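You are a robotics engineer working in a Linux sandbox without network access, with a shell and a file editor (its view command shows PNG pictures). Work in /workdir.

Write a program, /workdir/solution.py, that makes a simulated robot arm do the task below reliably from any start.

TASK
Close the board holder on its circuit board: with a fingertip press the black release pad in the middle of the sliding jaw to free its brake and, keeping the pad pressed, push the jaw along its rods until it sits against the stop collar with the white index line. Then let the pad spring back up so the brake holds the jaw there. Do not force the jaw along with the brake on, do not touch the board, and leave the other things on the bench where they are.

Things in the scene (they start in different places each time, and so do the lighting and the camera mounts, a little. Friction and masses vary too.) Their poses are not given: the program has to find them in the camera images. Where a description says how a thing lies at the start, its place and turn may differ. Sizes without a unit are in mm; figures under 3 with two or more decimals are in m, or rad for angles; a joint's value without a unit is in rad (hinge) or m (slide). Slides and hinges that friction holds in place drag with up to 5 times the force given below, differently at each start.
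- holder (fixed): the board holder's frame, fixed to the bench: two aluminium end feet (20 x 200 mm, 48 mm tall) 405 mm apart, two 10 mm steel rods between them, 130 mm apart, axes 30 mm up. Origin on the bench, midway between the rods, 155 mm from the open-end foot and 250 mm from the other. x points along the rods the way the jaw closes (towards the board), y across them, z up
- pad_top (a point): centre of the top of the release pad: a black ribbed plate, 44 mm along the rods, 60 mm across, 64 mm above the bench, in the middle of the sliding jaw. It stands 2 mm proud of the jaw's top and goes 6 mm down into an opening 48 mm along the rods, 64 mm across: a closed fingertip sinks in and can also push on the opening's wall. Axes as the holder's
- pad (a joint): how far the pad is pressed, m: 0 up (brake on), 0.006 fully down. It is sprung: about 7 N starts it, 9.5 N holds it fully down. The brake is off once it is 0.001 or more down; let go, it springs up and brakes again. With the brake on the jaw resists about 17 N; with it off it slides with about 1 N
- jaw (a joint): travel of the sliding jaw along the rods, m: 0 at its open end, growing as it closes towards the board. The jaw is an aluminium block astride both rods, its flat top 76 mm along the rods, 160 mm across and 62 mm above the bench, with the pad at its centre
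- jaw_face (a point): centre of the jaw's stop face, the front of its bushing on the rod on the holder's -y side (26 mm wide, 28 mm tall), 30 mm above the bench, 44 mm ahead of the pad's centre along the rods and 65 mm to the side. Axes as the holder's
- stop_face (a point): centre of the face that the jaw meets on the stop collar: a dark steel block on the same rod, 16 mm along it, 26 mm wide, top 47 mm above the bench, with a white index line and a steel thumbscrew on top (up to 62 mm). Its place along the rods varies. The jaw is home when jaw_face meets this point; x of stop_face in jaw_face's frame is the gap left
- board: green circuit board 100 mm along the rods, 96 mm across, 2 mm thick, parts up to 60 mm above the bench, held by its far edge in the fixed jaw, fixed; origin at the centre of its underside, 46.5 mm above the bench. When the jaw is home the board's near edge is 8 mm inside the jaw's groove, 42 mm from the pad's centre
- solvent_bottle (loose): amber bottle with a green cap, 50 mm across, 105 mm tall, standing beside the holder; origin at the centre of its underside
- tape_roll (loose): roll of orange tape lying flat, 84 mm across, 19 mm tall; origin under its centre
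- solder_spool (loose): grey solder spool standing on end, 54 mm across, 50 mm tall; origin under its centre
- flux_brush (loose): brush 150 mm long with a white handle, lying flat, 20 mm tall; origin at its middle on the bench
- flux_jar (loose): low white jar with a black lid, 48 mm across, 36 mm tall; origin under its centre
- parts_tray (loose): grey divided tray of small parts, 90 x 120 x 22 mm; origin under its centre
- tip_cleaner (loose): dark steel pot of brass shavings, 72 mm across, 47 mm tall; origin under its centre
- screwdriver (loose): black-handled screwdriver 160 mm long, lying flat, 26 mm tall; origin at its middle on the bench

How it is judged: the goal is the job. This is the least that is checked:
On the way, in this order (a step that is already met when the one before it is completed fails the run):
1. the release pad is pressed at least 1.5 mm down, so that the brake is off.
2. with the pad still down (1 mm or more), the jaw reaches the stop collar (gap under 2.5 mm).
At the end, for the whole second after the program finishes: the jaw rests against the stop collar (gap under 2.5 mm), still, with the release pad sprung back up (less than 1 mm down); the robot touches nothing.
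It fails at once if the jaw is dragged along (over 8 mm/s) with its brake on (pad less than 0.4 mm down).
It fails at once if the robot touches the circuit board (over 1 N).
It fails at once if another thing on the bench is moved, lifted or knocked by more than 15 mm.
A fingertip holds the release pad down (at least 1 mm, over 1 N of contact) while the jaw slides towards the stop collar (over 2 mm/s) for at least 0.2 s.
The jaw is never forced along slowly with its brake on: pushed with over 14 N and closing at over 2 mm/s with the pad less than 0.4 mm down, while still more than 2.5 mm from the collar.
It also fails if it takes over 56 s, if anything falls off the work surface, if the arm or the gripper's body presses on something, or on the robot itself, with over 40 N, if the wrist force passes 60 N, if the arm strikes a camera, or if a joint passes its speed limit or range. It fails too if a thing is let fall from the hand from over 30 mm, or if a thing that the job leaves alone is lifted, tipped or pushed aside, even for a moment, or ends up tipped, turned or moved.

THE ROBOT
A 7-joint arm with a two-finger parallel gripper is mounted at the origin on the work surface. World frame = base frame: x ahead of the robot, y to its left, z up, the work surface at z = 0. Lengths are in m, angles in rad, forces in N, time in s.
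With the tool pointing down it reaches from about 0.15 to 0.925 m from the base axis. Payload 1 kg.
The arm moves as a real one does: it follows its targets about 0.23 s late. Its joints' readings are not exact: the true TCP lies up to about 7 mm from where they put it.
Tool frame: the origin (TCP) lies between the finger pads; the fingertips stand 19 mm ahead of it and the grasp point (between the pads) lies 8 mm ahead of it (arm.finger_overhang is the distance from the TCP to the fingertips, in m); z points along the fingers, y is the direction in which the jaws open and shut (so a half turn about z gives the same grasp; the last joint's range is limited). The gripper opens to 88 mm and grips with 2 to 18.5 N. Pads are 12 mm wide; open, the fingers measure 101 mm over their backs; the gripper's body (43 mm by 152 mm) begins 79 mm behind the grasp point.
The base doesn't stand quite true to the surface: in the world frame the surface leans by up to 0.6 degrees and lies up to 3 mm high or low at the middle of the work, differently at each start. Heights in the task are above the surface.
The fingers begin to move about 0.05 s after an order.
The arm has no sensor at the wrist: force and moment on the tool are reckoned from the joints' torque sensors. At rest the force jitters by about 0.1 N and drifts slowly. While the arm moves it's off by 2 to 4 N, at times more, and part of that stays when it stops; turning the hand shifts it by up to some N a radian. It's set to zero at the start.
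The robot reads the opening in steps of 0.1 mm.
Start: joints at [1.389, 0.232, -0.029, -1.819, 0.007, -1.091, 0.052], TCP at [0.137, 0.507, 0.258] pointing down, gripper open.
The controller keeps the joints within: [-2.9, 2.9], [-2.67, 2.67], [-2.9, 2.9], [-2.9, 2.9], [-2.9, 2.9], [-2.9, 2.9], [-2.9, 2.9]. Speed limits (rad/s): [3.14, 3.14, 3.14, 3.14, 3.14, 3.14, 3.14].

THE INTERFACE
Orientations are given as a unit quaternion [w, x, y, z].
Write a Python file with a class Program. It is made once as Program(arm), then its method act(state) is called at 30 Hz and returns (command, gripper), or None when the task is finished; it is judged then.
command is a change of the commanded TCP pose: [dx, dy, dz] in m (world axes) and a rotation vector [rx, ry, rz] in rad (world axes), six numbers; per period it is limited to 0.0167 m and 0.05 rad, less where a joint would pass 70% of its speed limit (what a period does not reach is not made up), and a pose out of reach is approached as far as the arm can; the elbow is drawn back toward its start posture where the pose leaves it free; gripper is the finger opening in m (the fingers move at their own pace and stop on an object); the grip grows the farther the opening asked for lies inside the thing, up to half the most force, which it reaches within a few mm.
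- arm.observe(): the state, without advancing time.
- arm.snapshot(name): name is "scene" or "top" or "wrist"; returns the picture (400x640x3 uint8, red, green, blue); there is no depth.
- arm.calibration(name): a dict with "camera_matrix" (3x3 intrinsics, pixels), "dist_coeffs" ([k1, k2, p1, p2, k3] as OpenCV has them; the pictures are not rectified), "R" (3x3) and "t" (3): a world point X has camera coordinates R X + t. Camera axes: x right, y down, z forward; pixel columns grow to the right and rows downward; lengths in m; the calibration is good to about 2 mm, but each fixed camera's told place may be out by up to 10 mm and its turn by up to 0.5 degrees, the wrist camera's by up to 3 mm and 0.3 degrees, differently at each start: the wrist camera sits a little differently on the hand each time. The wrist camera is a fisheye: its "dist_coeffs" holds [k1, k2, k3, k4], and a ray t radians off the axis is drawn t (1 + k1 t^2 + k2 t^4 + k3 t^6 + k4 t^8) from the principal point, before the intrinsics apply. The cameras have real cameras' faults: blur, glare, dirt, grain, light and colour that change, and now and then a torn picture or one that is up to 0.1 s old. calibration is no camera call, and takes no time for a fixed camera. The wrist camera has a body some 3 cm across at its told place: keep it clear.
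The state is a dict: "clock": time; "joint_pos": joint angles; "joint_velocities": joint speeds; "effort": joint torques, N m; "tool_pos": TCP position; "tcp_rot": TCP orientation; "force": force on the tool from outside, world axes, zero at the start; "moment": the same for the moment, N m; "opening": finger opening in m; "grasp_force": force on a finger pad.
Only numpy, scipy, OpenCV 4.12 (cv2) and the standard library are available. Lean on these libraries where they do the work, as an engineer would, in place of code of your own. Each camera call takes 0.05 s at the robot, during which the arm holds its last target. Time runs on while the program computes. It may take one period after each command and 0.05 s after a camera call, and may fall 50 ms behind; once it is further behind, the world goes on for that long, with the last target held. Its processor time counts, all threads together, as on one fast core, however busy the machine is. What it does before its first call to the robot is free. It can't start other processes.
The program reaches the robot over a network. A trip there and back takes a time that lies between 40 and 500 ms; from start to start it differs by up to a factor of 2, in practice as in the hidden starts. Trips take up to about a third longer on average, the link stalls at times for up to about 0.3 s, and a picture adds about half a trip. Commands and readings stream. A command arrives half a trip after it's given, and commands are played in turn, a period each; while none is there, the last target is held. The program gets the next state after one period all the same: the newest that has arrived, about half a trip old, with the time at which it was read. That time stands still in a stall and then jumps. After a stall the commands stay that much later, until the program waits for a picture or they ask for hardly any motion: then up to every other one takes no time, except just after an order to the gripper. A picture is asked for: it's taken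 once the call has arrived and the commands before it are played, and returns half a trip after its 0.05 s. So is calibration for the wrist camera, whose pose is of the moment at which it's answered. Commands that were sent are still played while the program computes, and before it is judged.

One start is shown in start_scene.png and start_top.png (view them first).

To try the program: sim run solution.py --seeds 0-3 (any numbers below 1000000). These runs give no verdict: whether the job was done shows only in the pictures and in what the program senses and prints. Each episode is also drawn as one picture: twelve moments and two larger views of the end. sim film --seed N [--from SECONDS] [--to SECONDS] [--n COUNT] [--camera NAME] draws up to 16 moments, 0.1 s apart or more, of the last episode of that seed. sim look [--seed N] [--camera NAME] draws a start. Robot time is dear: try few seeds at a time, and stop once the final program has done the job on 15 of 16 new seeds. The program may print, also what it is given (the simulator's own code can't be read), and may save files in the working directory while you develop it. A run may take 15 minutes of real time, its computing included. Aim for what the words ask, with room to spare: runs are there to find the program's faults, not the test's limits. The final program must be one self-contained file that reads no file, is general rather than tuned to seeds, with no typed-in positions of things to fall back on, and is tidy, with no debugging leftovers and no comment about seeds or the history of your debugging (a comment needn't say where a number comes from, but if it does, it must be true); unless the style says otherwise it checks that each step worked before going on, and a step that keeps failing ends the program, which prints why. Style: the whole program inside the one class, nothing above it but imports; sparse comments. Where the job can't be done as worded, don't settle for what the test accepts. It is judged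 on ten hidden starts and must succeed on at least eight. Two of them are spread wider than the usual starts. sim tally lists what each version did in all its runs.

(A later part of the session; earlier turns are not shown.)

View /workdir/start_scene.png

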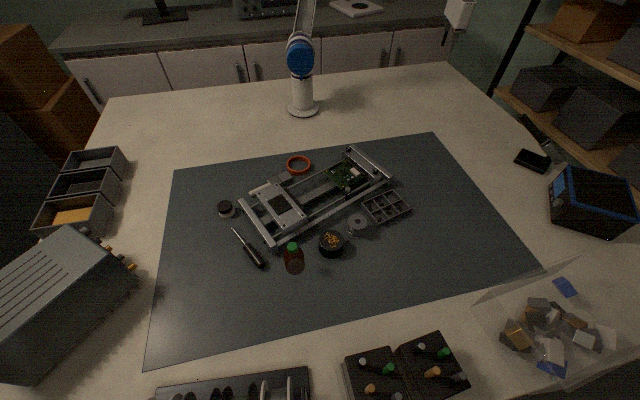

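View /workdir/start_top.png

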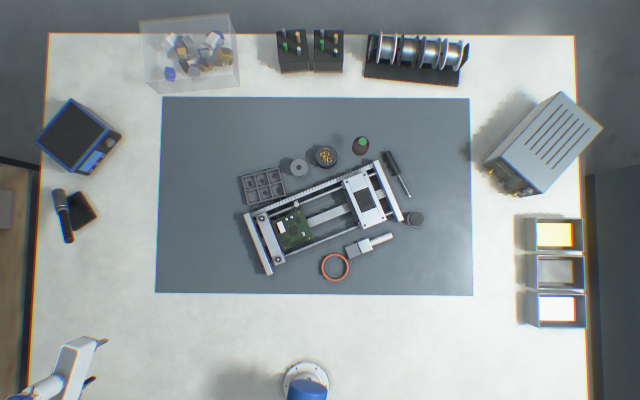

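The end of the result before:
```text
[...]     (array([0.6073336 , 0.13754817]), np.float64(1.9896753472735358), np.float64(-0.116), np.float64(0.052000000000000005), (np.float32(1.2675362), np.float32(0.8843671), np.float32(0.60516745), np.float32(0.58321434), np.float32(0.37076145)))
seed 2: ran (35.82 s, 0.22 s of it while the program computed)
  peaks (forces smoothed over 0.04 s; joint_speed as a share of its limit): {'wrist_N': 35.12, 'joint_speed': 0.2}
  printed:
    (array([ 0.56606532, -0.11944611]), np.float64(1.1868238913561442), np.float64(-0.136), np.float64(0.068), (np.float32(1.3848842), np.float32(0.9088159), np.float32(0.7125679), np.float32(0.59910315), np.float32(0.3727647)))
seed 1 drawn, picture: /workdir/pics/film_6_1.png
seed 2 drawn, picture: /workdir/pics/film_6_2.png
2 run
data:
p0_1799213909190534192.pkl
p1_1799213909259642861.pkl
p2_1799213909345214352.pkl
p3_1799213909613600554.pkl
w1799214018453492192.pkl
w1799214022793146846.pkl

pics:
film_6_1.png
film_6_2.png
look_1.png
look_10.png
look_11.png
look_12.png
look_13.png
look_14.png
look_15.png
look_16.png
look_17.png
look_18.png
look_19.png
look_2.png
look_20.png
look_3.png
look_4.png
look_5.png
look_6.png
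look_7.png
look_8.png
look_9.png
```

```bash
cd /workdir; python3 -c "import matplotlib; print(matplotlib.__version__)"; cat > v2.py <<'E'
import pickle,glob,numpy as np,cv2
np.set_printoptions(precision=1,suppress=True,linewidth=200)
for k,f in enumerate(sorted(glob.glob('data/w*'))):
    log,pics,res=pickle.load(open(f,'rb'))
    im=[p[0][...,::-1] for p in pics]; im.append(im[0]*0)
    cv2.imwrite(f'z{k}.png',np.vstack([np.hstack(im[i:i+2]) for i in range(0,8,2)]))
    yaw=res[1];A=np.array([[np.cos(yaw),np.sin(yaw),0],[-np.sin(yaw),np.cos(yaw),0],[0,0,1]])
    o=np.r_[res[0],0]+res[2]*A[0]
    for tag,p,st in log[::8]:
        print(tag,round(st['clock'],2),A@(p-o)*1e3,A@(st['tool_pos']-o)*1e3,A@st['force'])
E
python3 v2.py
```

View /workdir/z0.png

View /workdir/z1.png

View /workdir/pics/film_6_2.png

```text
go 0.0 [644.3 279.3 257.5] [644.4 279.3 257.5] [0. 0. 0.]
go 0.64 [638.6 276.9 256.7] [644.4 279.3 257.5] [0.1 0.  0.1]
go 0.93 [624.4 271.  254.9] [643.1 278.2 258. ] [ 2.1 -0.4  0.2]
go 1.2 [602.6 262.  252.1] [630.7 273.4 255.9] [ 1.4 -0.3  0.7]
go 1.47 [574.2 250.2 248.4] [611.6 265.4 253.3] [ 0.8 -0.7 -0.3]
go 1.73 [540.2 236.1 244. ] [587.4 255.4 250.2] [ 1.2 -0.7  0.1]
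go 1.99 [501.3 220.  238.9] [557.2 242.8 246.3] [ 1.3 -0.5  0.9]
go 2.27 [458.5 202.3 233.4] [519.7 227.2 241.4] [ 0.9 -0.4  0. ]
go 2.52 [412.9 183.4 227.4] [480.1 210.7 236.3] [ 1.4 -0.8  0.1]
go 2.8 [365.2 163.7 221.3] [434.6 191.8 231.3] [ 1.5 -1.3 -0.1]
go 3.06 [316.4 143.5 214.9] [389.4 173.1 225.7] [ 1.7 -0.9  0.7]
go 3.33 [267.4 123.2 208.6] [340.8 154.5 218.5] [ 1.9 -1.3 -0.1]
go 3.59 [219.2 103.2 202.3] [292.1 134.3 212.2] [ 1.2 -1.9 -0.9]
go 3.86 [172.7  83.9 196.3] [243.1 114.3 206.1] [ 1.4 -1.   0.5]
go 4.12 [128.7  65.7 190.6] [194.5  95.  200.1] [ 0.9 -0.7  0. ]
go 4.4 [ 88.3  49.  185.3] [147.9  75.6 194.1] [ 1.2 -1.9  0.4]
go 4.67 [ 52.3  34.1 180.7] [105.9  58.4 188.7] [ 2.6 -2.6 -0.5]
go 4.93 [ 21.7  21.4 176.7] [ 67.7  42.8 183.8] [ 2.  -1.7 -0.2]
go 5.18 [ -2.7  11.3 173.5] [ 37.3  28.7 179.4] [ 2.2 -1.6  0.6]
go 5.47 [-19.8   4.2 171.3] [  8.6  15.9 175.1] [ 2.  -2.1 -0. ]
go 5.72 [-28.8   0.5 170.2] [-10.8   7.8 172.5] [ 1.8 -1.5 -0.5]
go 6.0 [-30.   0. 170.] [-24.7   2.  170.7] [ 2.1 -0.6  0.2]
go 6.23 [-30.   0. 170.] [-29.1   0.2 170.1] [ 3.  -1.5 -0.2]
go 6.53 [-30.   0. 170.] [-29.9  -0.3 169.8] [ 2.6 -1.7 -0.3]
go 7.15 [-32.3  -0.  156.5] [-30.   -0.2 170. ] [ 1.7 -2.7  0.3]
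go 7.42 [-39.8  -0.  111. ] [-31.2  -0.9 166.2] [ 1.9 -1.2  0.8]
go 7.69 [-40.   0. 110.] [-37.2   0.3 126.3] [ 2.3 -2.5 -0.2]
go 7.97 [-40.   0. 110.] [-39.9  -0.1 111.6] [ 0.1 -2.8  1. ]
go 8.23 [-40.   0. 110.] [-39.9  -0.3 110.5] [ 1.9 -2.9  1.1]
go 8.89 [-15.    0.  106.9] [-40.   -0.1 109.8] [ 1.8 -1.9  1.5]
go 9.14 [  0.   0. 105.] [-31.    0.8 107.5] [ 0.7 -2.5  0.8]
go 9.42 [  0.   0. 105.] [ -3.7  -0.3 105.4] [ 1.  -2.2 -0.6]
go 9.69 [  0.   0. 105.] [ -0.5  -0.2 105.1] [ 1.2 -3.3  0.9]
down 10.32 [  0.    0.  104.4] [  0.2  -0.2 105. ] [ 0.7 -2.1  0.2]
down 10.59 [  0.    0.  102.8] [ -0.   -0.2 105. ] [ 1.1 -2.6  0. ]
down 10.85 [  0.    0.  101.2] [ -0.1  -0.3 104.5] [ 1.  -3.1  0.3]
down 11.12 [ 0.   0.  99.6] [ -0.   -0.2 102.4] [ 1.2 -3.1 -0.7]
down 11.38 [ 0.  0. 98.] [  0.   -0.1 100.5] [ 1.1 -3.2  0.6]
down 11.65 [ 0.   0.  96.4] [ 0.  -0.1 98.8] [ 0.7 -2.6  0.2]
down 11.93 [ 0.   0.  94.8] [ 0.  -0.1 97.1] [ 0.5 -2.2  0.1]
down 12.19 [ 0.   0.  93.2] [-0.  -0.1 95.5] [ 1.1 -2.5  0.4]
down 12.46 [ 0.   0.  91.6] [ 0.  -0.1 93.9] [ 1.4 -1.8  1.8]
down 12.69 [ 0.  0. 90.] [ 0.  -0.1 92.5] [ 2.6 -2.1  2. ]
down 12.98 [ 0.   0.  88.4] [ 0.  -0.1 90.8] [ 1.  -2.7  0.7]
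down 13.24 [ 0.   0.  86.8] [-0.  -0.1 89.2] [ 1.5 -2.2  1. ]
down 13.51 [ 0.   0.  85.2] [ 0.  -0.1 87.6] [ 2.  -3.   2.1]
down 13.78 [ 0.   0.  83.6] [ 0.  -0.1 86. ] [ 1.9 -3.3 -0.3]
down 14.04 [ 0.  0. 82.] [ 0.  -0.1 84.4] [ 1.9 -2.6  0.4]
down 14.32 [ 0.   0.  80.4] [ 0.  -0.1 82.7] [ 2.  -2.2  0.6]
down 14.58 [ 0.   0.  78.8] [ 0.  -0.1 81.2] [ 2.2 -2.4  0.2]
down 14.84 [ 0.   0.  77.2] [ 0.  -0.1 79.6] [ 2.2 -2.9  0.7]
down 15.12 [ 0.   0.  75.6] [ 0.  -0.1 78. ] [ 1.  -1.2  2.2]
down 15.39 [ 0.  0. 74.] [-0.  -0.2 77.5] [2.6 0.7 6.8]
down 15.65 [ 0.   0.  72.4] [-0.  -0.2 76.2] [2.6 1.3 6.6]
down 15.91 [ 0.   0.  70.8] [ 0.  -0.2 75. ] [4.3 1.8 7.1]
down 16.16 [ 0.   0.  69.2] [ 0.  -0.1 73.7] [2.9 2.  8.4]
down 16.46 [ 0.   0.  67.6] [ 0.  -0.1 72.1] [3.4 1.8 9.4]
down 16.7 [ 0.  0. 66.] [-0.  -0.2 71.6] [ 5.2  4.  14.2]
hold 16.98 [ 0.  0. 66.] [-0.5 -0.2 71.5] [ 4.9  6.8 19.4]
hold 17.26 [ 0.  0. 66.] [-1.  -0.2 71.5] [ 5.6  7.1 21.2]
hold 17.52 [ 0.  0. 66.] [-1.2 -0.2 71.5] [ 5.3  6.7 21.1]
slide 18.13 [ 1. -0. 66.] [-1.3 -0.2 71.5] [ 5.9  6.7 21.2]
slide 18.41 [ 5. -0. 66.] [-1.3 -0.2 71.5] [ 5.7  6.7 22.4]
slide 18.68 [ 9. -0. 66.] [-1.2 -0.2 71.4] [ 2.7  6.5 23.5]
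slide 18.94 [13. -0. 66.] [-1.  -0.1 71.5] [-2.1  4.9 20.5]
slide 19.2 [17. -0. 66.] [ 1.4 -0.1 71.5] [-2.5  4.2 20.4]
slide 19.47 [21. -0. 66.] [ 5.2 -0.1 71.5] [-3.6  4.5 19.6]
slide 19.73 [25. -0. 66.] [ 9.  -0.  71.5] [-2.1  5.2 19.2]
slide 20.01 [29. -0. 66.] [13.2 -0.  71.5] [-2.8  4.5 19.6]
slide 20.27 [33. -0. 66.] [17.2  0.  71.5] [-2.8  4.8 20. ]
slide 20.53 [37. -0. 66.] [21.   0.  71.6] [-3.3  4.3 21.3]
slide 20.79 [41. -0. 66.] [24.9  0.1 71.6] [-2.9  5.7 21.9]
slide 21.07 [45. -0. 66.] [29.1  0.1 71.6] [-3.9  5.6 21.5]
slide 21.34 [49. -0. 66.] [33.1  0.1 71.6] [-2.2  5.6 21.5]
slide 21.61 [53. -0. 66.] [37.1  0.2 71.6] [-2.8  5.3 22.3]
slide 21.87 [57. -0. 66.] [41.   0.2 71.6] [-2.2  5.8 22.5]
slide 22.11 [61. -0. 66.] [44.6  0.2 71.6] [-2.5  5.8 22.4]
slide 22.41 [65. -0. 66.] [49.1  0.2 71.7] [-2.4  6.2 22.8]
slide 22.67 [69. -0. 66.] [53.   0.3 71.7] [-2.1  6.4 23. ]
slide 22.94 [73. -0. 66.] [57.1  0.3 71.7] [-1.8  5.6 23.7]
slide 23.2 [77. -0. 66.] [61.   0.3 71.7] [-2.   5.6 23.6]
slide 23.48 [81. -0. 66.] [65.1  0.4 71.7] [-2.   6.3 24.2]
slide 23.73 [85. -0. 66.] [68.9  0.4 71.7] [-2.6  7.1 23.6]
slide 24.01 [89. -0. 66.] [73.1  0.4 71.7] [-2.   7.1 24.2]
slide 24.27 [93. -0. 66.] [77.1  0.5 71.7] [-2.1  7.5 25.2]
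hold2 24.54 [96.5 -0.  66. ] [81.2  0.5 71.8] [-2.9  7.1 24.2]
hold2 24.8 [96.5 -0.  66. ] [85.   0.5 71.8] [-2.1  8.  25.2]
hold2 25.07 [96.5 -0.  66. ] [86.4  0.5 71.8] [-3.   7.1 25.1]
hold2 25.33 [96.5 -0.  66. ] [86.5  0.5 71.8] [-2.7  6.9 25.3]
up 25.99 [96.5 -0.  66.4] [86.6  0.5 71.8] [-2.6  6.7 25.1]
up 26.23 [96.5 -0.  70.5] [86.6  0.5 71.8] [-2.6  6.8 24.9]
up 26.52 [96.5 -0.  77.5] [87.4  0.6 72. ] [-3.1  2.8 13.1]
up 26.78 [96.5 -0.  85.4] [88.9  0.7 75. ] [-3.1 -1.1  7.5]
up 27.06 [96.5 -0.  92.2] [95.4  0.7 79.4] [ 0.8 -2.7  0.3]
up 27.31 [96.5 -0.  95.8] [97.4  0.7 85.2] [ 1.5 -2.1 -1.3]
up 27.59 [96.5 -0.  96. ] [97.4 -0.3 92.6] [ 1.4 -1.9 -0.3]
up 27.85 [96.5 -0.  96. ] [97.3 -0.3 95.5] [ 2.2 -2.8 -0.3]
up 28.12 [96.5 -0.  96. ] [96.7 -0.1 95.9] [ 1.8 -3.2 -0.7]
up 28.77 [ 76.5  -0.  106. ] [96.6 -0.1 96. ] [ 1.3 -3.4 -0.9]
up 29.03 [ 56.5  -0.  116. ] [ 87.3  -0.3 101.1] [ 2.5 -2.7 -0.6]
up 29.3 [ 56.5  -0.  116. ] [ 60.5  -0.4 113.9] [ 3.1 -1.2 -0.2]
up 29.55 [ 56.5  -0.  116. ] [ 56.4   0.2 115.7] [ 2.2 -3.3  0.5]
go 0.0 [556.  632.1 257.1] [556.  632.1 257.1] [0. 0. 0.]
go 0.7 [552.3 628.2 256.6] [556.  632.1 257.1] [ 0.1 -0.2 -0.1]
go 0.98 [543.3 618.4 255.2] [555.9 632.  257.4] [-0.1 -0.2  0.6]
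go 1.24 [529.3 603.3 253.2] [549.8 625.6 256.6] [1.5 0.3 0.6]
go 1.53 [510.9 583.5 250.4] [537.7 612.2 254.8] [ 0.1 -0.2 -0.1]
go 1.79 [488.5 559.4 247.1] [522.5 595.7 252.6] [-0.6  0.7 -0.1]
go 2.06 [462.7 531.5 243.3] [502.6 574.1 249.7] [-0.3  0.3 -0.9]
go 2.33 [434.  500.5 239. ] [478.2 547.7 246. ] [-0.1 -0.3 -0.1]
go 2.59 [402.7 466.8 234.3] [452.1 519.4 242.2] [-0.3  0.3  0.6]
go 2.87 [369.5 431.  229.4] [421.5 486.2 237.6] [ 0.3  0.5 -0.3]
go 3.12 [334.8 393.6 224.2] [391.6 453.8 233.2] [ 0.6  0.1 -0. ]
go 3.4 [299.2 355.1 218.9] [355.8 415.1 227.8] [ 0.8  0.1 -0.2]
go 3.64 [263.  316.1 213.6] [324.1 380.9 223.1] [-0.4  0.7  0.8]
go 3.92 [226.8 277.  208.2] [286.1 339.8 218.2] [-0.3  0.2  0.2]
go 4.2 [191.2 238.6 202.9] [249.5 303.  211.9] [0.6 1.7 0.4]
go 4.47 [156.5 201.2 197.7] [214.2 264.8 206.7] [-0.4  0.3 -0.6]
go 4.73 [123.3 165.3 192.8] [179.1 227.  201.6] [ 0.5 -0.2  0.7]
go 5.01 [ 92.  131.6 188.1] [144.6 190.6 196.7] [ 0.2 -0.3 -1. ]
go 5.26 [ 63.3 100.6 183.9] [123.9 169.  193.9] [-0.4 -0.4 -0.5]
go 5.51 [ 37.5  72.8 180. ] [ 96.4 139.  190. ] [-0.6  0.9 -0.8]
go 5.81 [ 15.1  48.6 176.7] [ 63.8 104.  185.2] [-0.5  0.3 -0.3]
go 6.08 [ -3.3  28.8 174. ] [ 37.6  76.1 181.4] [0.3 0.8 0.3]
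go 6.3 [-17.3  13.7 171.9] [ 18.3  55.4 178.5] [-1.1 -1.2 -0.2]
go 6.59 [-26.3   4.  170.5] [ -1.1  31.8 175. ] [ 0.1  0.6 -0.3]
go 6.88 [-30.    0.1 170. ] [-16.1  15.  172.5] [ 0.5 -0.1  0.7]
go 7.11 [-30.   0. 170.] [-24.5   5.9 171.2] [-0.5  0.7  0. ]
go 7.38 [-30.   0. 170.] [-29.2   0.8 170.4] [ 0.8  0.3 -0.3]
go 7.67 [-30.   0. 170.] [-29.8  -0.6 170. ] [-0.4  0.4 -0.8]
go 8.52 [-35.6   0.  136.5] [-30.   -0.1 170.4] [-0.6 -0.4 -0.4]
go 8.77 [-40.   0. 110.] [-31.4  -1.1 163.6] [-1.1  0.1  0.4]
go 9.03 [-40.   0. 110.] [-37.8   0.4 123.9] [-1.8 -0.1 -0.7]
go 9.32 [-40.   0. 110.] [-39.9  -0.3 111.8] [-1.   0.   0.1]
go 10.06 [-37.    0.  109.6] [-40.   -0.1 110.2] [-0.9 -0.2  0.1]
go 10.3 [ -3.    0.  105.4] [-40.   -0.1 110.3] [-1.  -0.6 -0.5]
go 10.59 [  0.   0. 105.] [-21.3  -0.1 107.9] [-1.2 -0.8 -0.1]
go 10.84 [  0.   0. 105.] [ -2.2  -0.1 105.7] [-2.5 -0.2 -0.2]
go 11.12 [  0.   0. 105.] [  0.7  -0.2 105.4] [-1.2 -0.6  0.3]
down 11.86 [  0.    0.  103.8] [ -0.   -0.1 105.4] [-1.5 -0.5  0.4]
down 12.15 [  0.    0.  102.2] [ -0.   -0.2 105.1] [-0.9 -0.5  0. ]
down 12.4 [  0.    0.  100.6] [ -0.   -0.3 104.4] [-1.1 -1.   0.4]
down 12.68 [ 0.  0. 99.] [ -0.   -0.2 102.3] [-1.6 -0.2  1. ]
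down 12.93 [ 0.   0.  97.4] [ -0.   -0.1 100.4] [-1.9 -0.2  0.7]
down 13.21 [ 0.   0.  95.8] [-0.  -0.1 98.8] [-1.2  0.1  0.5]
down 13.47 [ 0.   0.  94.2] [-0.  -0.1 97.3] [-1.5  0.3  0.5]
down 13.73 [ 0.   0.  92.6] [-0.  -0.1 95.7] [-0.3 -0.5 -0.1]
down 14.01 [ 0.  0. 91.] [-0.  -0.1 94.1] [-0.8 -0.4 -0.7]
down 14.28 [ 0.   0.  89.4] [-0.  -0.1 92.4] [-0.3 -0.4 -0.2]
down 14.53 [ 0.   0.  87.8] [-0.  -0.1 90.9] [-0.3 -0.3  0.2]
down 14.81 [ 0.   0.  86.2] [-0.  -0.1 89.3] [-0.4  0.1 -0.2]
down 15.08 [ 0.   0.  84.6] [-0.  -0.1 87.6] [0.2 0.9 0.4]
down 15.35 [ 0.  0. 83.] [-0.  -0.1 86. ] [0.  0.1 0.3]
down 15.62 [ 0.   0.  81.4] [-0.  -0.1 84.4] [0.1 0.3 1.3]
down 15.88 [ 0.   0.  79.8] [-0.  -0.1 82.9] [0.3 0.7 0.8]
down 16.16 [ 0.   0.  78.2] [-0.  -0.1 81.2] [-0.4  0.1  1.3]
down 16.42 [ 0.   0.  76.6] [-0.  -0.1 79.6] [-0.2 -0.8  0.1]
down 16.67 [ 0.  0. 75.] [-0.  -0.1 78.1] [-0.4 -0.5  0. ]
down 16.96 [ 0.   0.  73.4] [-0.  -0.1 77. ] [-0.9  1.6  5.1]
down 17.19 [ 0.   0.  71.8] [-0.  -0.1 76.3] [-0.4  2.6  6.2]
down 17.48 [ 0.   0.  70.2] [ 0.  -0.1 74.8] [-0.   2.4  6.1]
down 17.76 [ 0.   0.  68.6] [ 0.  -0.1 73.3] [0.4 2.7 8.2]
down 18.01 [ 0.  0. 67.] [ 0.  -0.1 71.9] [0.2 2.9 8.8]
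hold 18.29 [ 0.   0.  65.6] [-0.  -0.1 71. ] [ 1.4  4.8 14.9]
hold 18.53 [ 0.   0.  65.6] [-0.  -0.2 70.9] [ 2.   7.8 21. ]
hold 18.82 [ 0.   0.  65.6] [-0.  -0.2 70.8] [ 2.6  9.8 25.7]
hold 18.97 [ 0.   0.  65.6] [-0.  -0.2 70.8] [ 2.9 10.2 26.3]
slide 19.78 [ 1.5  0.  65.6] [ 0.  -0.2 70.8] [ 2.9 11.  27.5]
slide 20.06 [ 5.5  0.  65.6] [-0.  -0.2 70.8] [ 2.8 10.9 27.3]
slide 20.31 [ 9.5  0.  65.6] [ 0.1 -0.2 70.8] [-0.7 10.9 26.8]
slide 20.62 [13.5  0.  65.6] [ 0.7 -0.2 70.8] [-4.1  9.8 25.1]
slide 20.88 [17.5  0.  65.6] [ 4.2 -0.2 70.8] [-5.1 10.9 27.9]
slide 21.14 [21.5  0.  65.6] [ 8.  -0.2 70.8] [-4.4 11.4 29. ]
slide 21.38 [25.5  0.  65.6] [11.5 -0.2 70.8] [-4.8 10.7 28.5]
slide 21.66 [29.5  0.  65.6] [15.4 -0.1 70.9] [-5.2 11.  30. ]
slide 21.95 [33.5  0.  65.6] [19.4 -0.1 70.9] [-5.8 10.4 29.4]
slide 22.22 [37.5  0.  65.6] [23.3 -0.1 70.9] [-3.9 11.3 30.2]
slide 22.47 [41.5  0.  65.6] [26.9 -0.1 70.9] [-6.7 11.9 29.5]
slide 22.73 [45.5  0.  65.6] [30.7 -0.  71. ] [-5.4 12.  30.9]
slide 22.99 [49.5  0.  65.6] [34.7 -0.  71. ] [-4.9 12.9 31. ]
slide 23.27 [53.5  0.  65.6] [38.8 -0.  71. ] [-4.8 13.  31.5]
slide 23.53 [57.5  0.  65.6] [42.6  0.  71. ] [-5.3 12.4 32. ]
slide 23.79 [61.5  0.  65.6] [46.5  0.1 71. ] [-5.9 13.  32.6]
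slide 24.07 [65.5  0.  65.6] [50.6  0.1 71.1] [-4.7 11.4 33.1]
slide 24.34 [69.5  0.  65.6] [54.6  0.1 71.1] [-5.7 11.3 31.8]
slide 24.57 [73.5  0.  65.6] [58.   0.2 71.1] [-5.3 10.9 31.4]
slide 24.88 [77.5  0.  65.6] [62.4  0.2 71.2] [-5.7 10.2 30.8]
slide 25.06 [81.5  0.  65.6] [65.5  0.2 71.2] [-4.9 11.  27.8]
slide 25.42 [85.5  0.  65.6] [70.8  0.3 71.3] [-4.8 11.1 27.1]
slide 25.65 [89.5  0.  65.6] [73.7  0.3 71.3] [-5.5 10.7 28.4]
slide 25.95 [93.5  0.  65.6] [78.1  0.3 71.3] [-4.9 10.3 28.6]
slide 26.2 [97.5  0.  65.6] [82.1  0.3 71.3] [-5.9 11.1 28.8]
slide 26.37 [101.5   0.   65.6] [84.7  0.3 71.4] [-5.8 12.  28.1]
slide 26.75 [105.5   0.   65.6] [90.3  0.4 71.4] [-6.6 11.4 29.1]
slide 27.02 [109.5   0.   65.6] [94.   0.4 71.4] [-5.7 11.6 28.6]
slide 27.27 [113.5   0.   65.6] [97.9  0.4 71.4] [-5.8 12.2 29.6]
slide 27.55 [117.5   0.   65.6] [102.1   0.4  71.5] [-5.8 11.8 29.9]
slide 27.81 [121.5   0.   65.6] [106.1   0.4  71.5] [-4.8 12.  30. ]
slide 28.05 [125.5   0.   65.6] [109.7   0.5  71.5] [-4.4 12.1 28.8]
slide 28.32 [129.5   0.   65.6] [114.    0.5  71.5] [-5.1 12.4 30.6]
hold2 28.61 [132.5   0.   65.6] [118.3   0.5  71.5] [-4.9 12.4 30.3]
hold2 28.86 [132.5   0.   65.6] [119.8   0.5  71.5] [-9.7 10.8 31.9]
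hold2 29.15 [132.5   0.   65.6] [119.9   0.5  71.5] [-11.7  11.3  31.6]
hold2 29.42 [132.5   0.   65.6] [119.9   0.5  71.5] [-12.1  11.7  31.5]
up 30.08 [132.5   0.   66.3] [119.9   0.5  71.5] [-12.2  12.   31.6]
up 30.39 [132.5   0.   70.9] [119.9   0.5  71.5] [-11.8  11.4  31. ]
up 30.63 [132.5   0.   78.1] [119.9   0.5  71.7] [-12.3   8.8  23.9]
up 30.93 [132.5   0.   86. ] [121.1   0.3  73.4] [-9.4  1.4  8. ]
up 31.17 [132.5   0.   92.5] [121.4   0.1  75.6] [-8.7  1.2  5.9]
up 31.45 [132.5   0.   95.6] [132.    1.1  81.2] [-0.5 -0.5 -0.8]
up 31.72 [132.5   0.   95.6] [133.7   0.2  90. ] [ 0.1 -0.3 -0.5]
up 31.98 [132.5   0.   95.6] [133.4   0.   94.7] [-0.8  0.3 -1.3]
up 32.25 [132.5   0.   95.6] [132.8  -0.   95.8] [-0.4  0.2 -1.3]
up 32.98 [107.5   0.  108.1] [132.7  -0.1  96. ] [-0.7  0.3 -0.8]
up 33.23 [ 92.5   0.  115.6] [127.7  -0.   98.9] [-0.3 -0.3  0.1]
up 33.51 [ 92.5   0.  115.6] [ 98.8  -0.4 112.9] [ 0.1 -0.7  0.1]
up 33.77 [ 92.5   0.  115.6] [ 92.8   0.  115.5] [-0.3 -0.9  0.6]
Traceback (most recent call last):
  File "<string>", line 1, in <module>
    import matplotlib; print(matplotlib.__version__)
    ^^^^^^^^^^^^^^^^^
ModuleNotFoundError: No module named 'matplotlib'
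```

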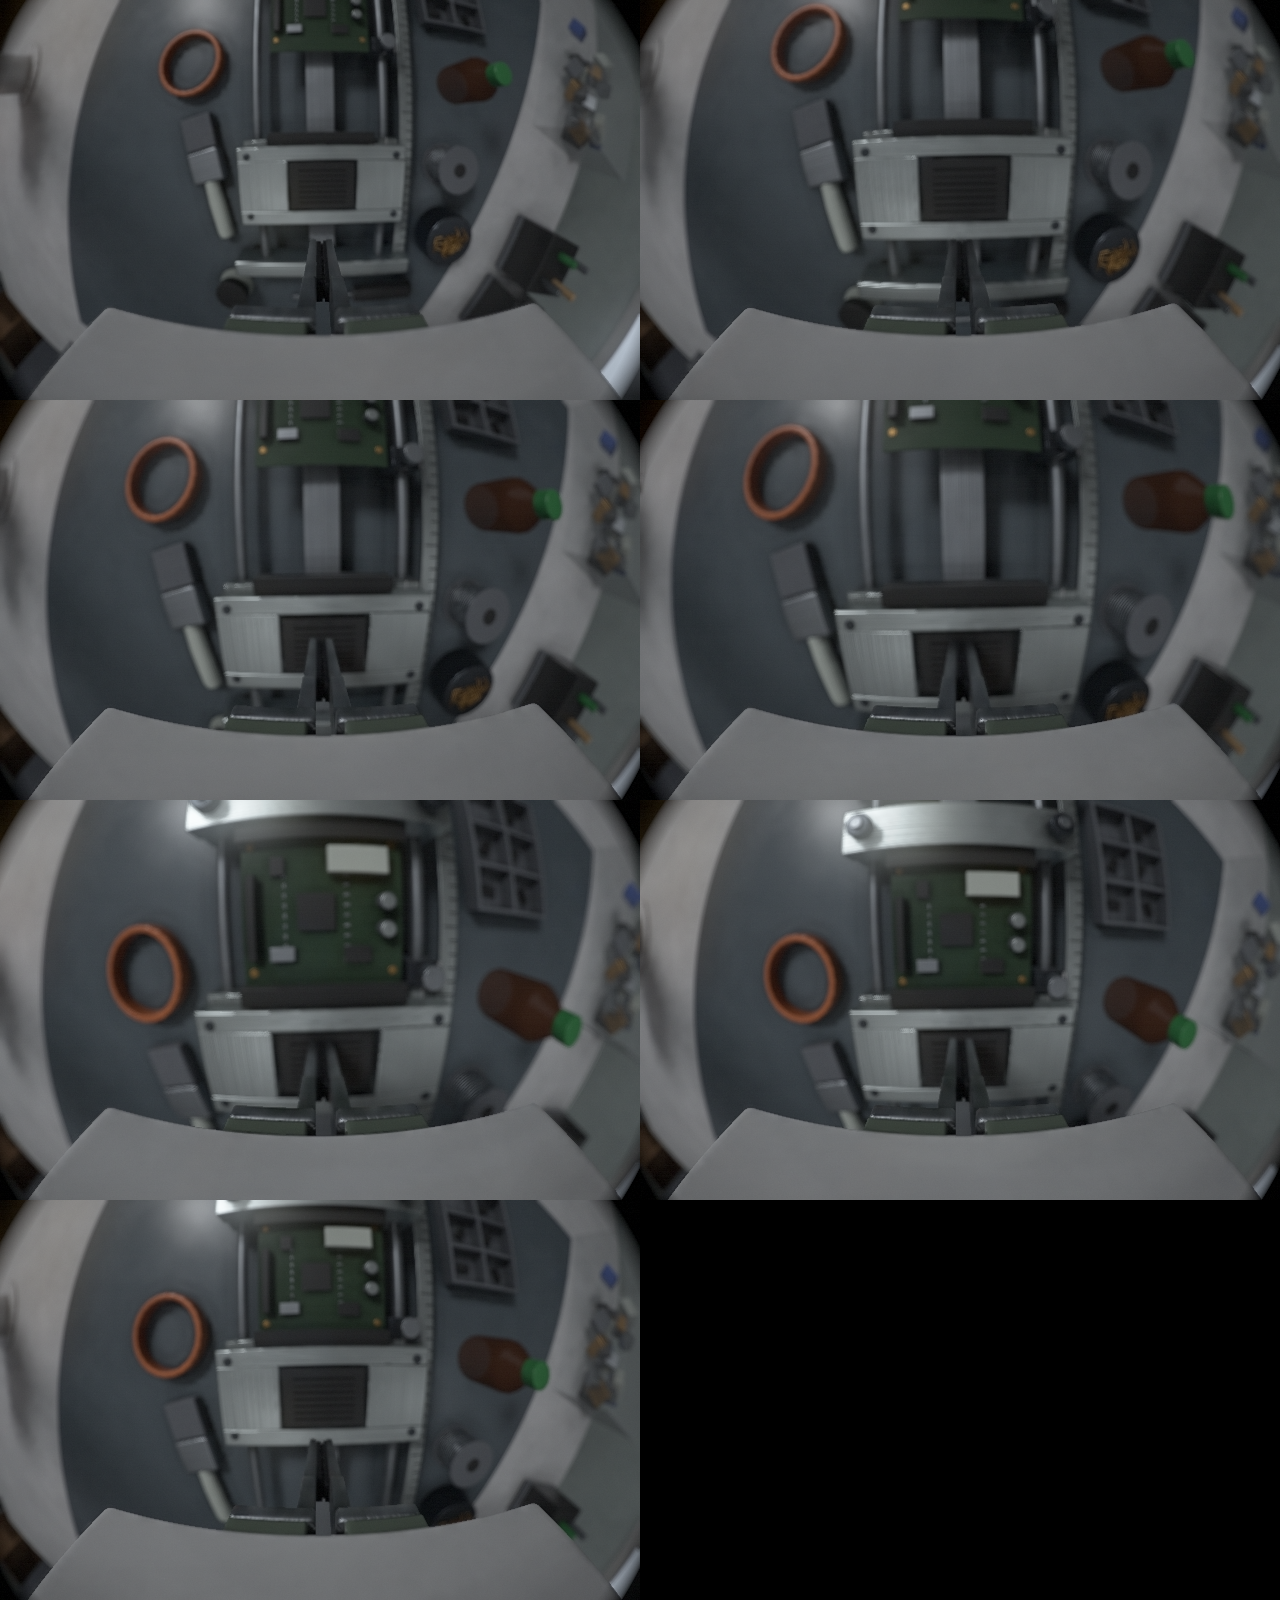

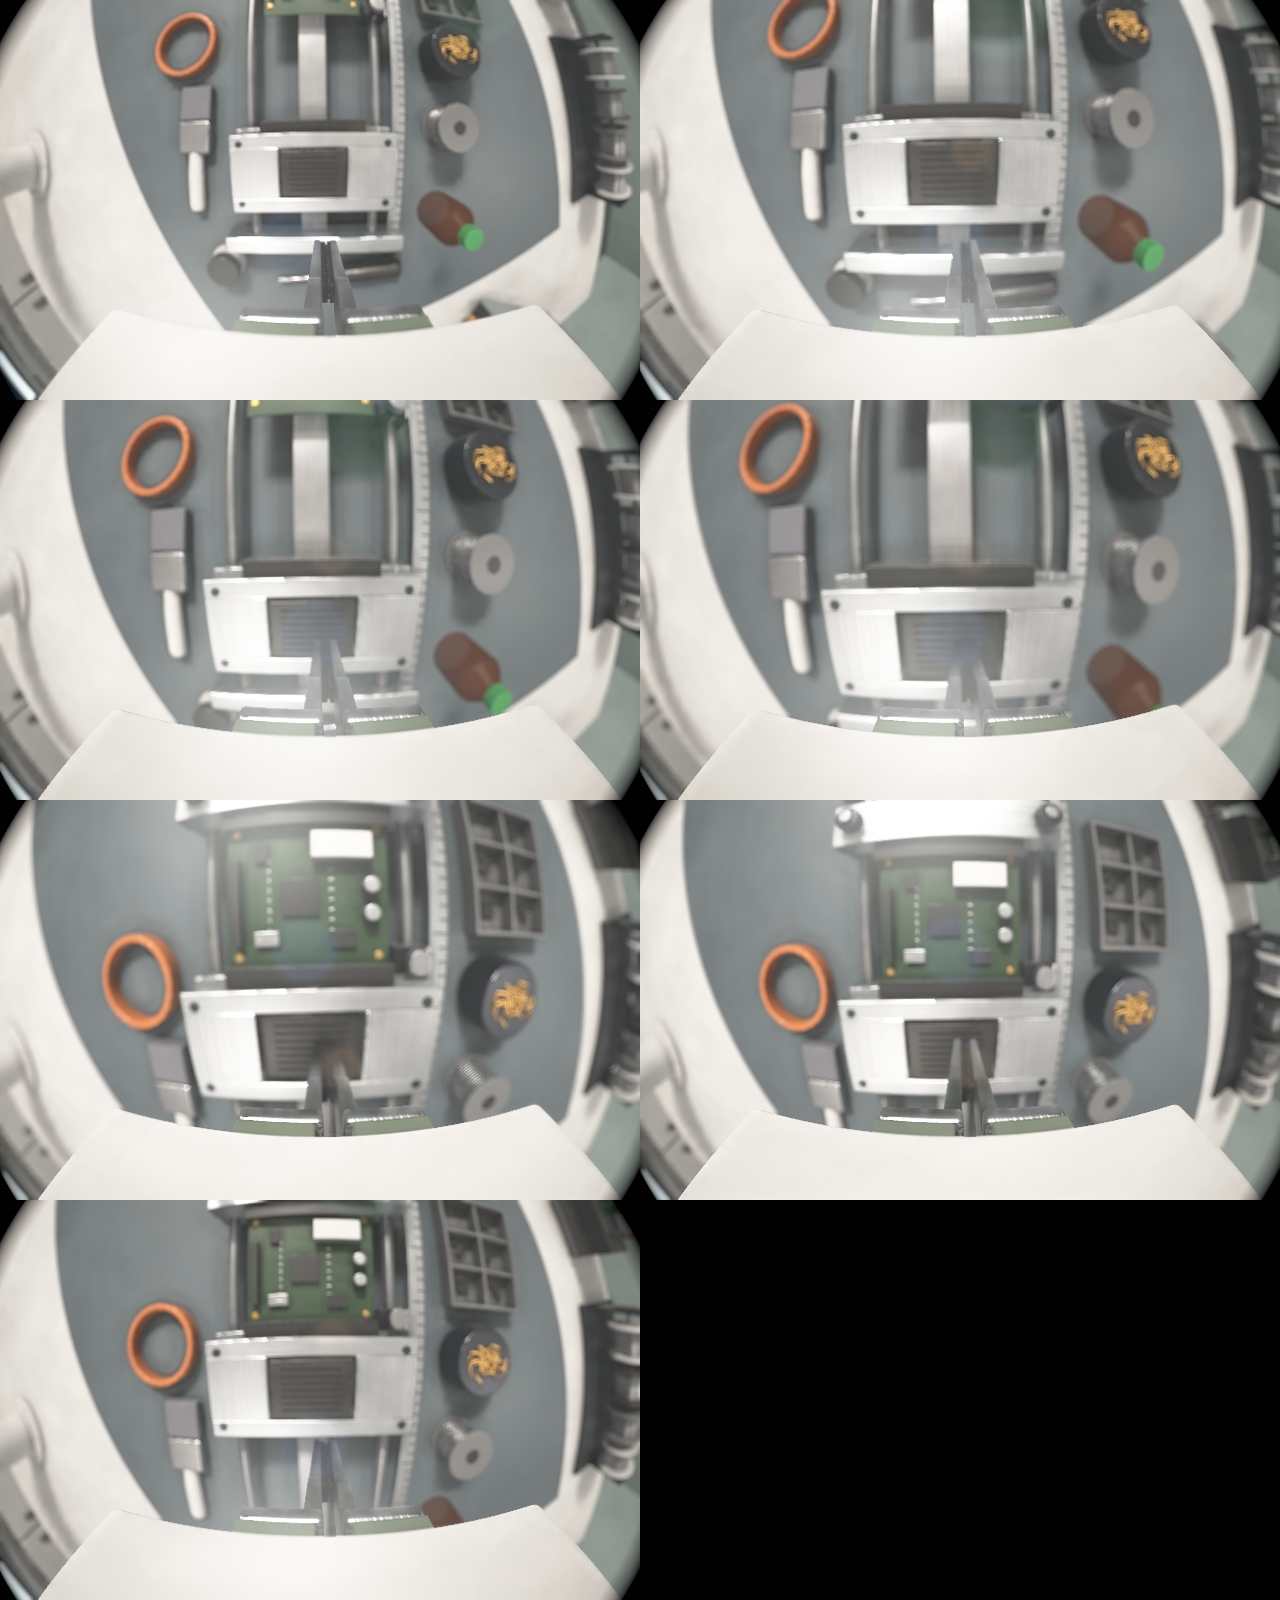

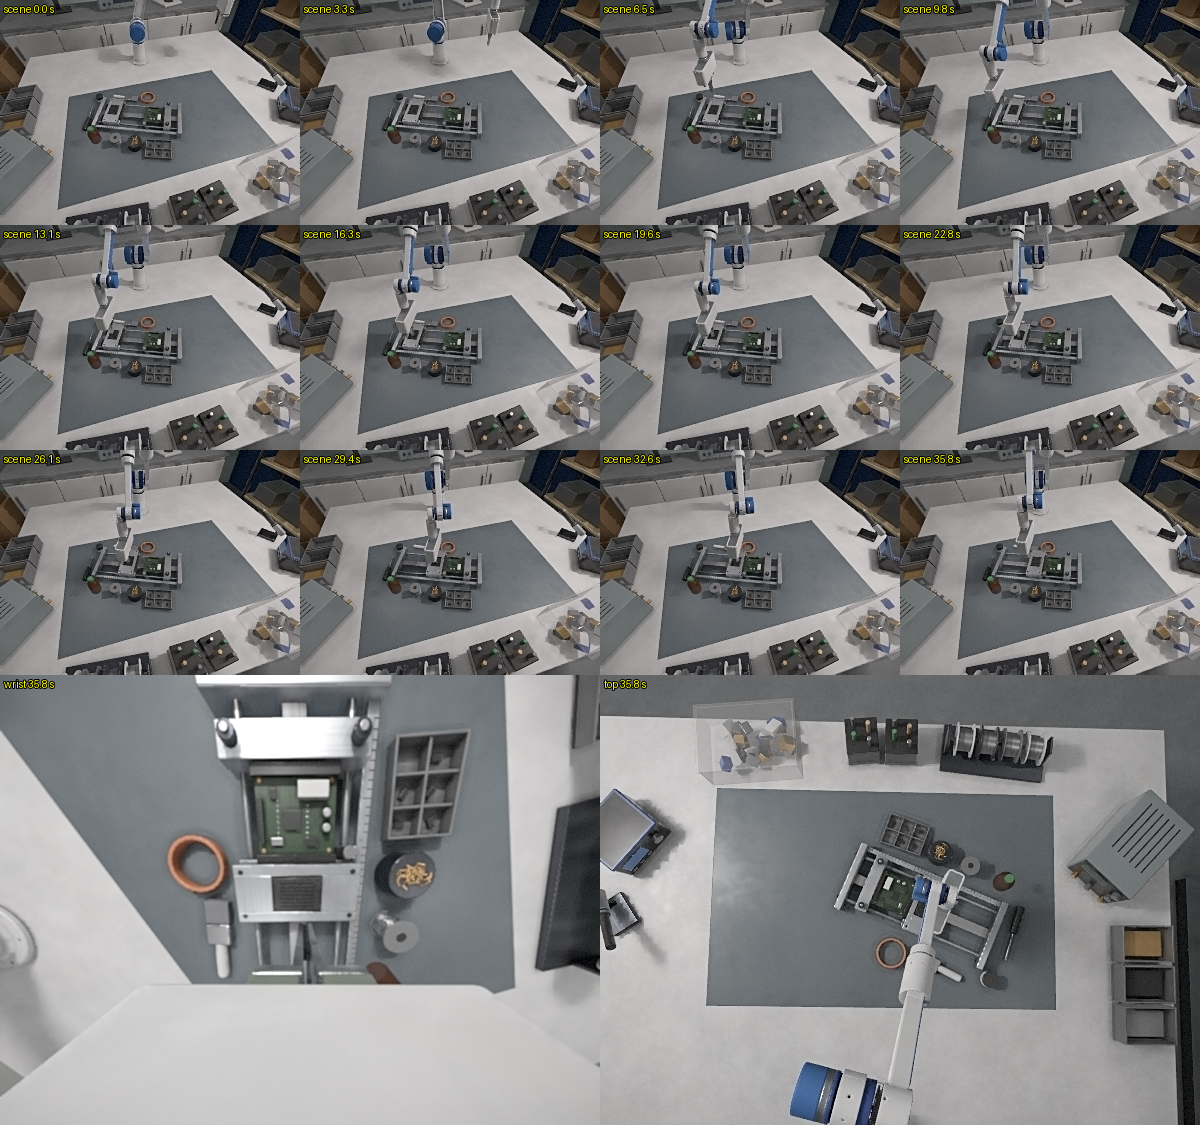

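```bash
cd /workdir; cat > solution.py <<'E'
import cv2
import numpy as np
from scipy.ndimage import gaussian_filter1d
from scipy.optimize import least_squares
from scipy.spatial.transform import Rotation


class Program:
    """Finds the holder from above, measures jaw and board with the wrist camera, then
    presses the pad and slides the jaw to the collar by feel.

    A pose is [x, y, z, yaw]: a point at bench level and the way the jaw closes."""

    DT = 1 / 30
    UP = np.array([0.0, 0.0, 1.0])

    FOOT_X = 0.2125
    JAW_Z, PAD_Z, BOARD_Z = 0.062, 0.064, 0.0485
    JAW_HALF, OPENING_HALF = (0.038, 0.080), (0.024, 0.032)
    PAD_STROKE = 0.006
    BOARD_HALF = 0.050
    PAD_TO_BOARD = 0.042

    LOOK_BACK, LOOK_Z = 0.035, 0.14
    PRESS_AHEAD = 0.005
    PRESS_FORCE, STOP_FORCE, MAX_PUSH = 15.0, 10.0, 15.0
    ARM_STIFFNESS = 4500.0
    GAP_OK = 0.0015
    TRIES = 3
    LAST_TRY_AT, TIME_UP = 38.0, 51.0

    class Failed(Exception):
        pass

    def __init__(self, arm):
        self.arm = arm
        self.script = self.run()
        self.state = self.pos = self.rot = None
        self.history = []

    def act(self, state):
        if self.state is None:
            self.pos = np.array(state["tool_pos"], float)
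            self.rot = Rotation.from_quat(state["tcp_rot"], scalar_first=True)
        self.state = state
        self.history = self.history[-29:] + [state]
        try:
            command = next(self.script, None)
        except self.Failed as why:
            print("giving up:", why)
            return None
        return None if command is None else (command, 0.0)

    # The job

    def run(self):
        jaw, home = yield from self.retry(self.find_holder, "the holder was not found")
        yield from self.fly_over(home)
        home = yield from self.retry(lambda: self.find_home(home), "the board was not found")
        view = self.pos.copy()
        yield from self.look_from(jaw)
        jaw = yield from self.retry(lambda: self.find_jaw(jaw), "the jaw was not found")
        axis = self.axes(jaw)[0]
        home = self.shift(jaw, self.gap(jaw, home))
        problem = None
        for _ in range(self.TRIES):
            if self.state["clock"] > self.LAST_TRY_AT:
                break
            problem = yield from self.press(jaw)
            if problem is None:
                problem = yield from self.slide(jaw, home)
            yield from self.release(axis)
            jaw = yield from self.check_jaw(jaw, home, view)
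        raise self.Failed(problem)

    # Vision

    @staticmethod
    def axes(pose):
        c, s = np.cos(pose[3]), np.sin(pose[3])
        return np.array([[c, s, 0], [-s, c, 0], [0, 0, 1]])

    def shift(self, pose, x, y=0.0):
        return pose + np.r_[np.array([x, y, 0]) @ self.axes(pose), 0]

    def gap(self, jaw, home):
        return (home - jaw)[:3] @ self.axes(jaw)[0]

    def project(self, cam, pose, points):
        local = (points @ self.axes(pose) + pose[:3]) @ cam["R"].T + cam["t"]
        lens = cv2.fisheye if len(cam["dist_coeffs"]) == 4 else cv2
        uv = lens.projectPoints(local.reshape(-1, 1, 3), np.zeros(3), np.zeros(3),
                                cam["camera_matrix"], cam["dist_coeffs"])[0]
        return uv.reshape(points.shape[:-1] + (2,))

    def sample(self, image, cam, pose, points):
        uv = self.project(cam, pose, points).astype(np.float32)
        return cv2.remap(image, uv, None, cv2.INTER_LINEAR, borderMode=cv2.BORDER_REPLICATE)

    def rectify(self, image, cam, pose, xs, ys, z):
        x, y = np.meshgrid(xs, ys)
        return self.sample(image, cam, pose, np.dstack([x, y, np.full_like(x, z)]))
E
cat > v3.py <<'E'
import pickle,glob,numpy as np,cv2
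from solution import Program
P=Program(None);rows=[]
for k,f in enumerate(sorted(glob.glob('data/w*'))):
    log,pics,res=pickle.load(open(f,'rb'))
    pose=P.shift(np.r_[res[0],-.0055,res[1]],res[2])
    r=[]
    for i,off in((0,0),(2,.06),(6,res[3]-res[2]-.092+.04)):
        im,cam,st=pics[i]
        a=P.rectify(im,cam,P.shift(pose,off),np.arange(-.11,.12,.0004),np.arange(.11,-.11,-.0004),.062)[...,::-1]
        r.append(cv2.normalize(a,None,0,255,cv2.NORM_MINMAX))
    rows.append(np.hstack(r))
cv2.imwrite('z.png',np.vstack(rows))
E
python3 v3.py
```

View /workdir/z.png

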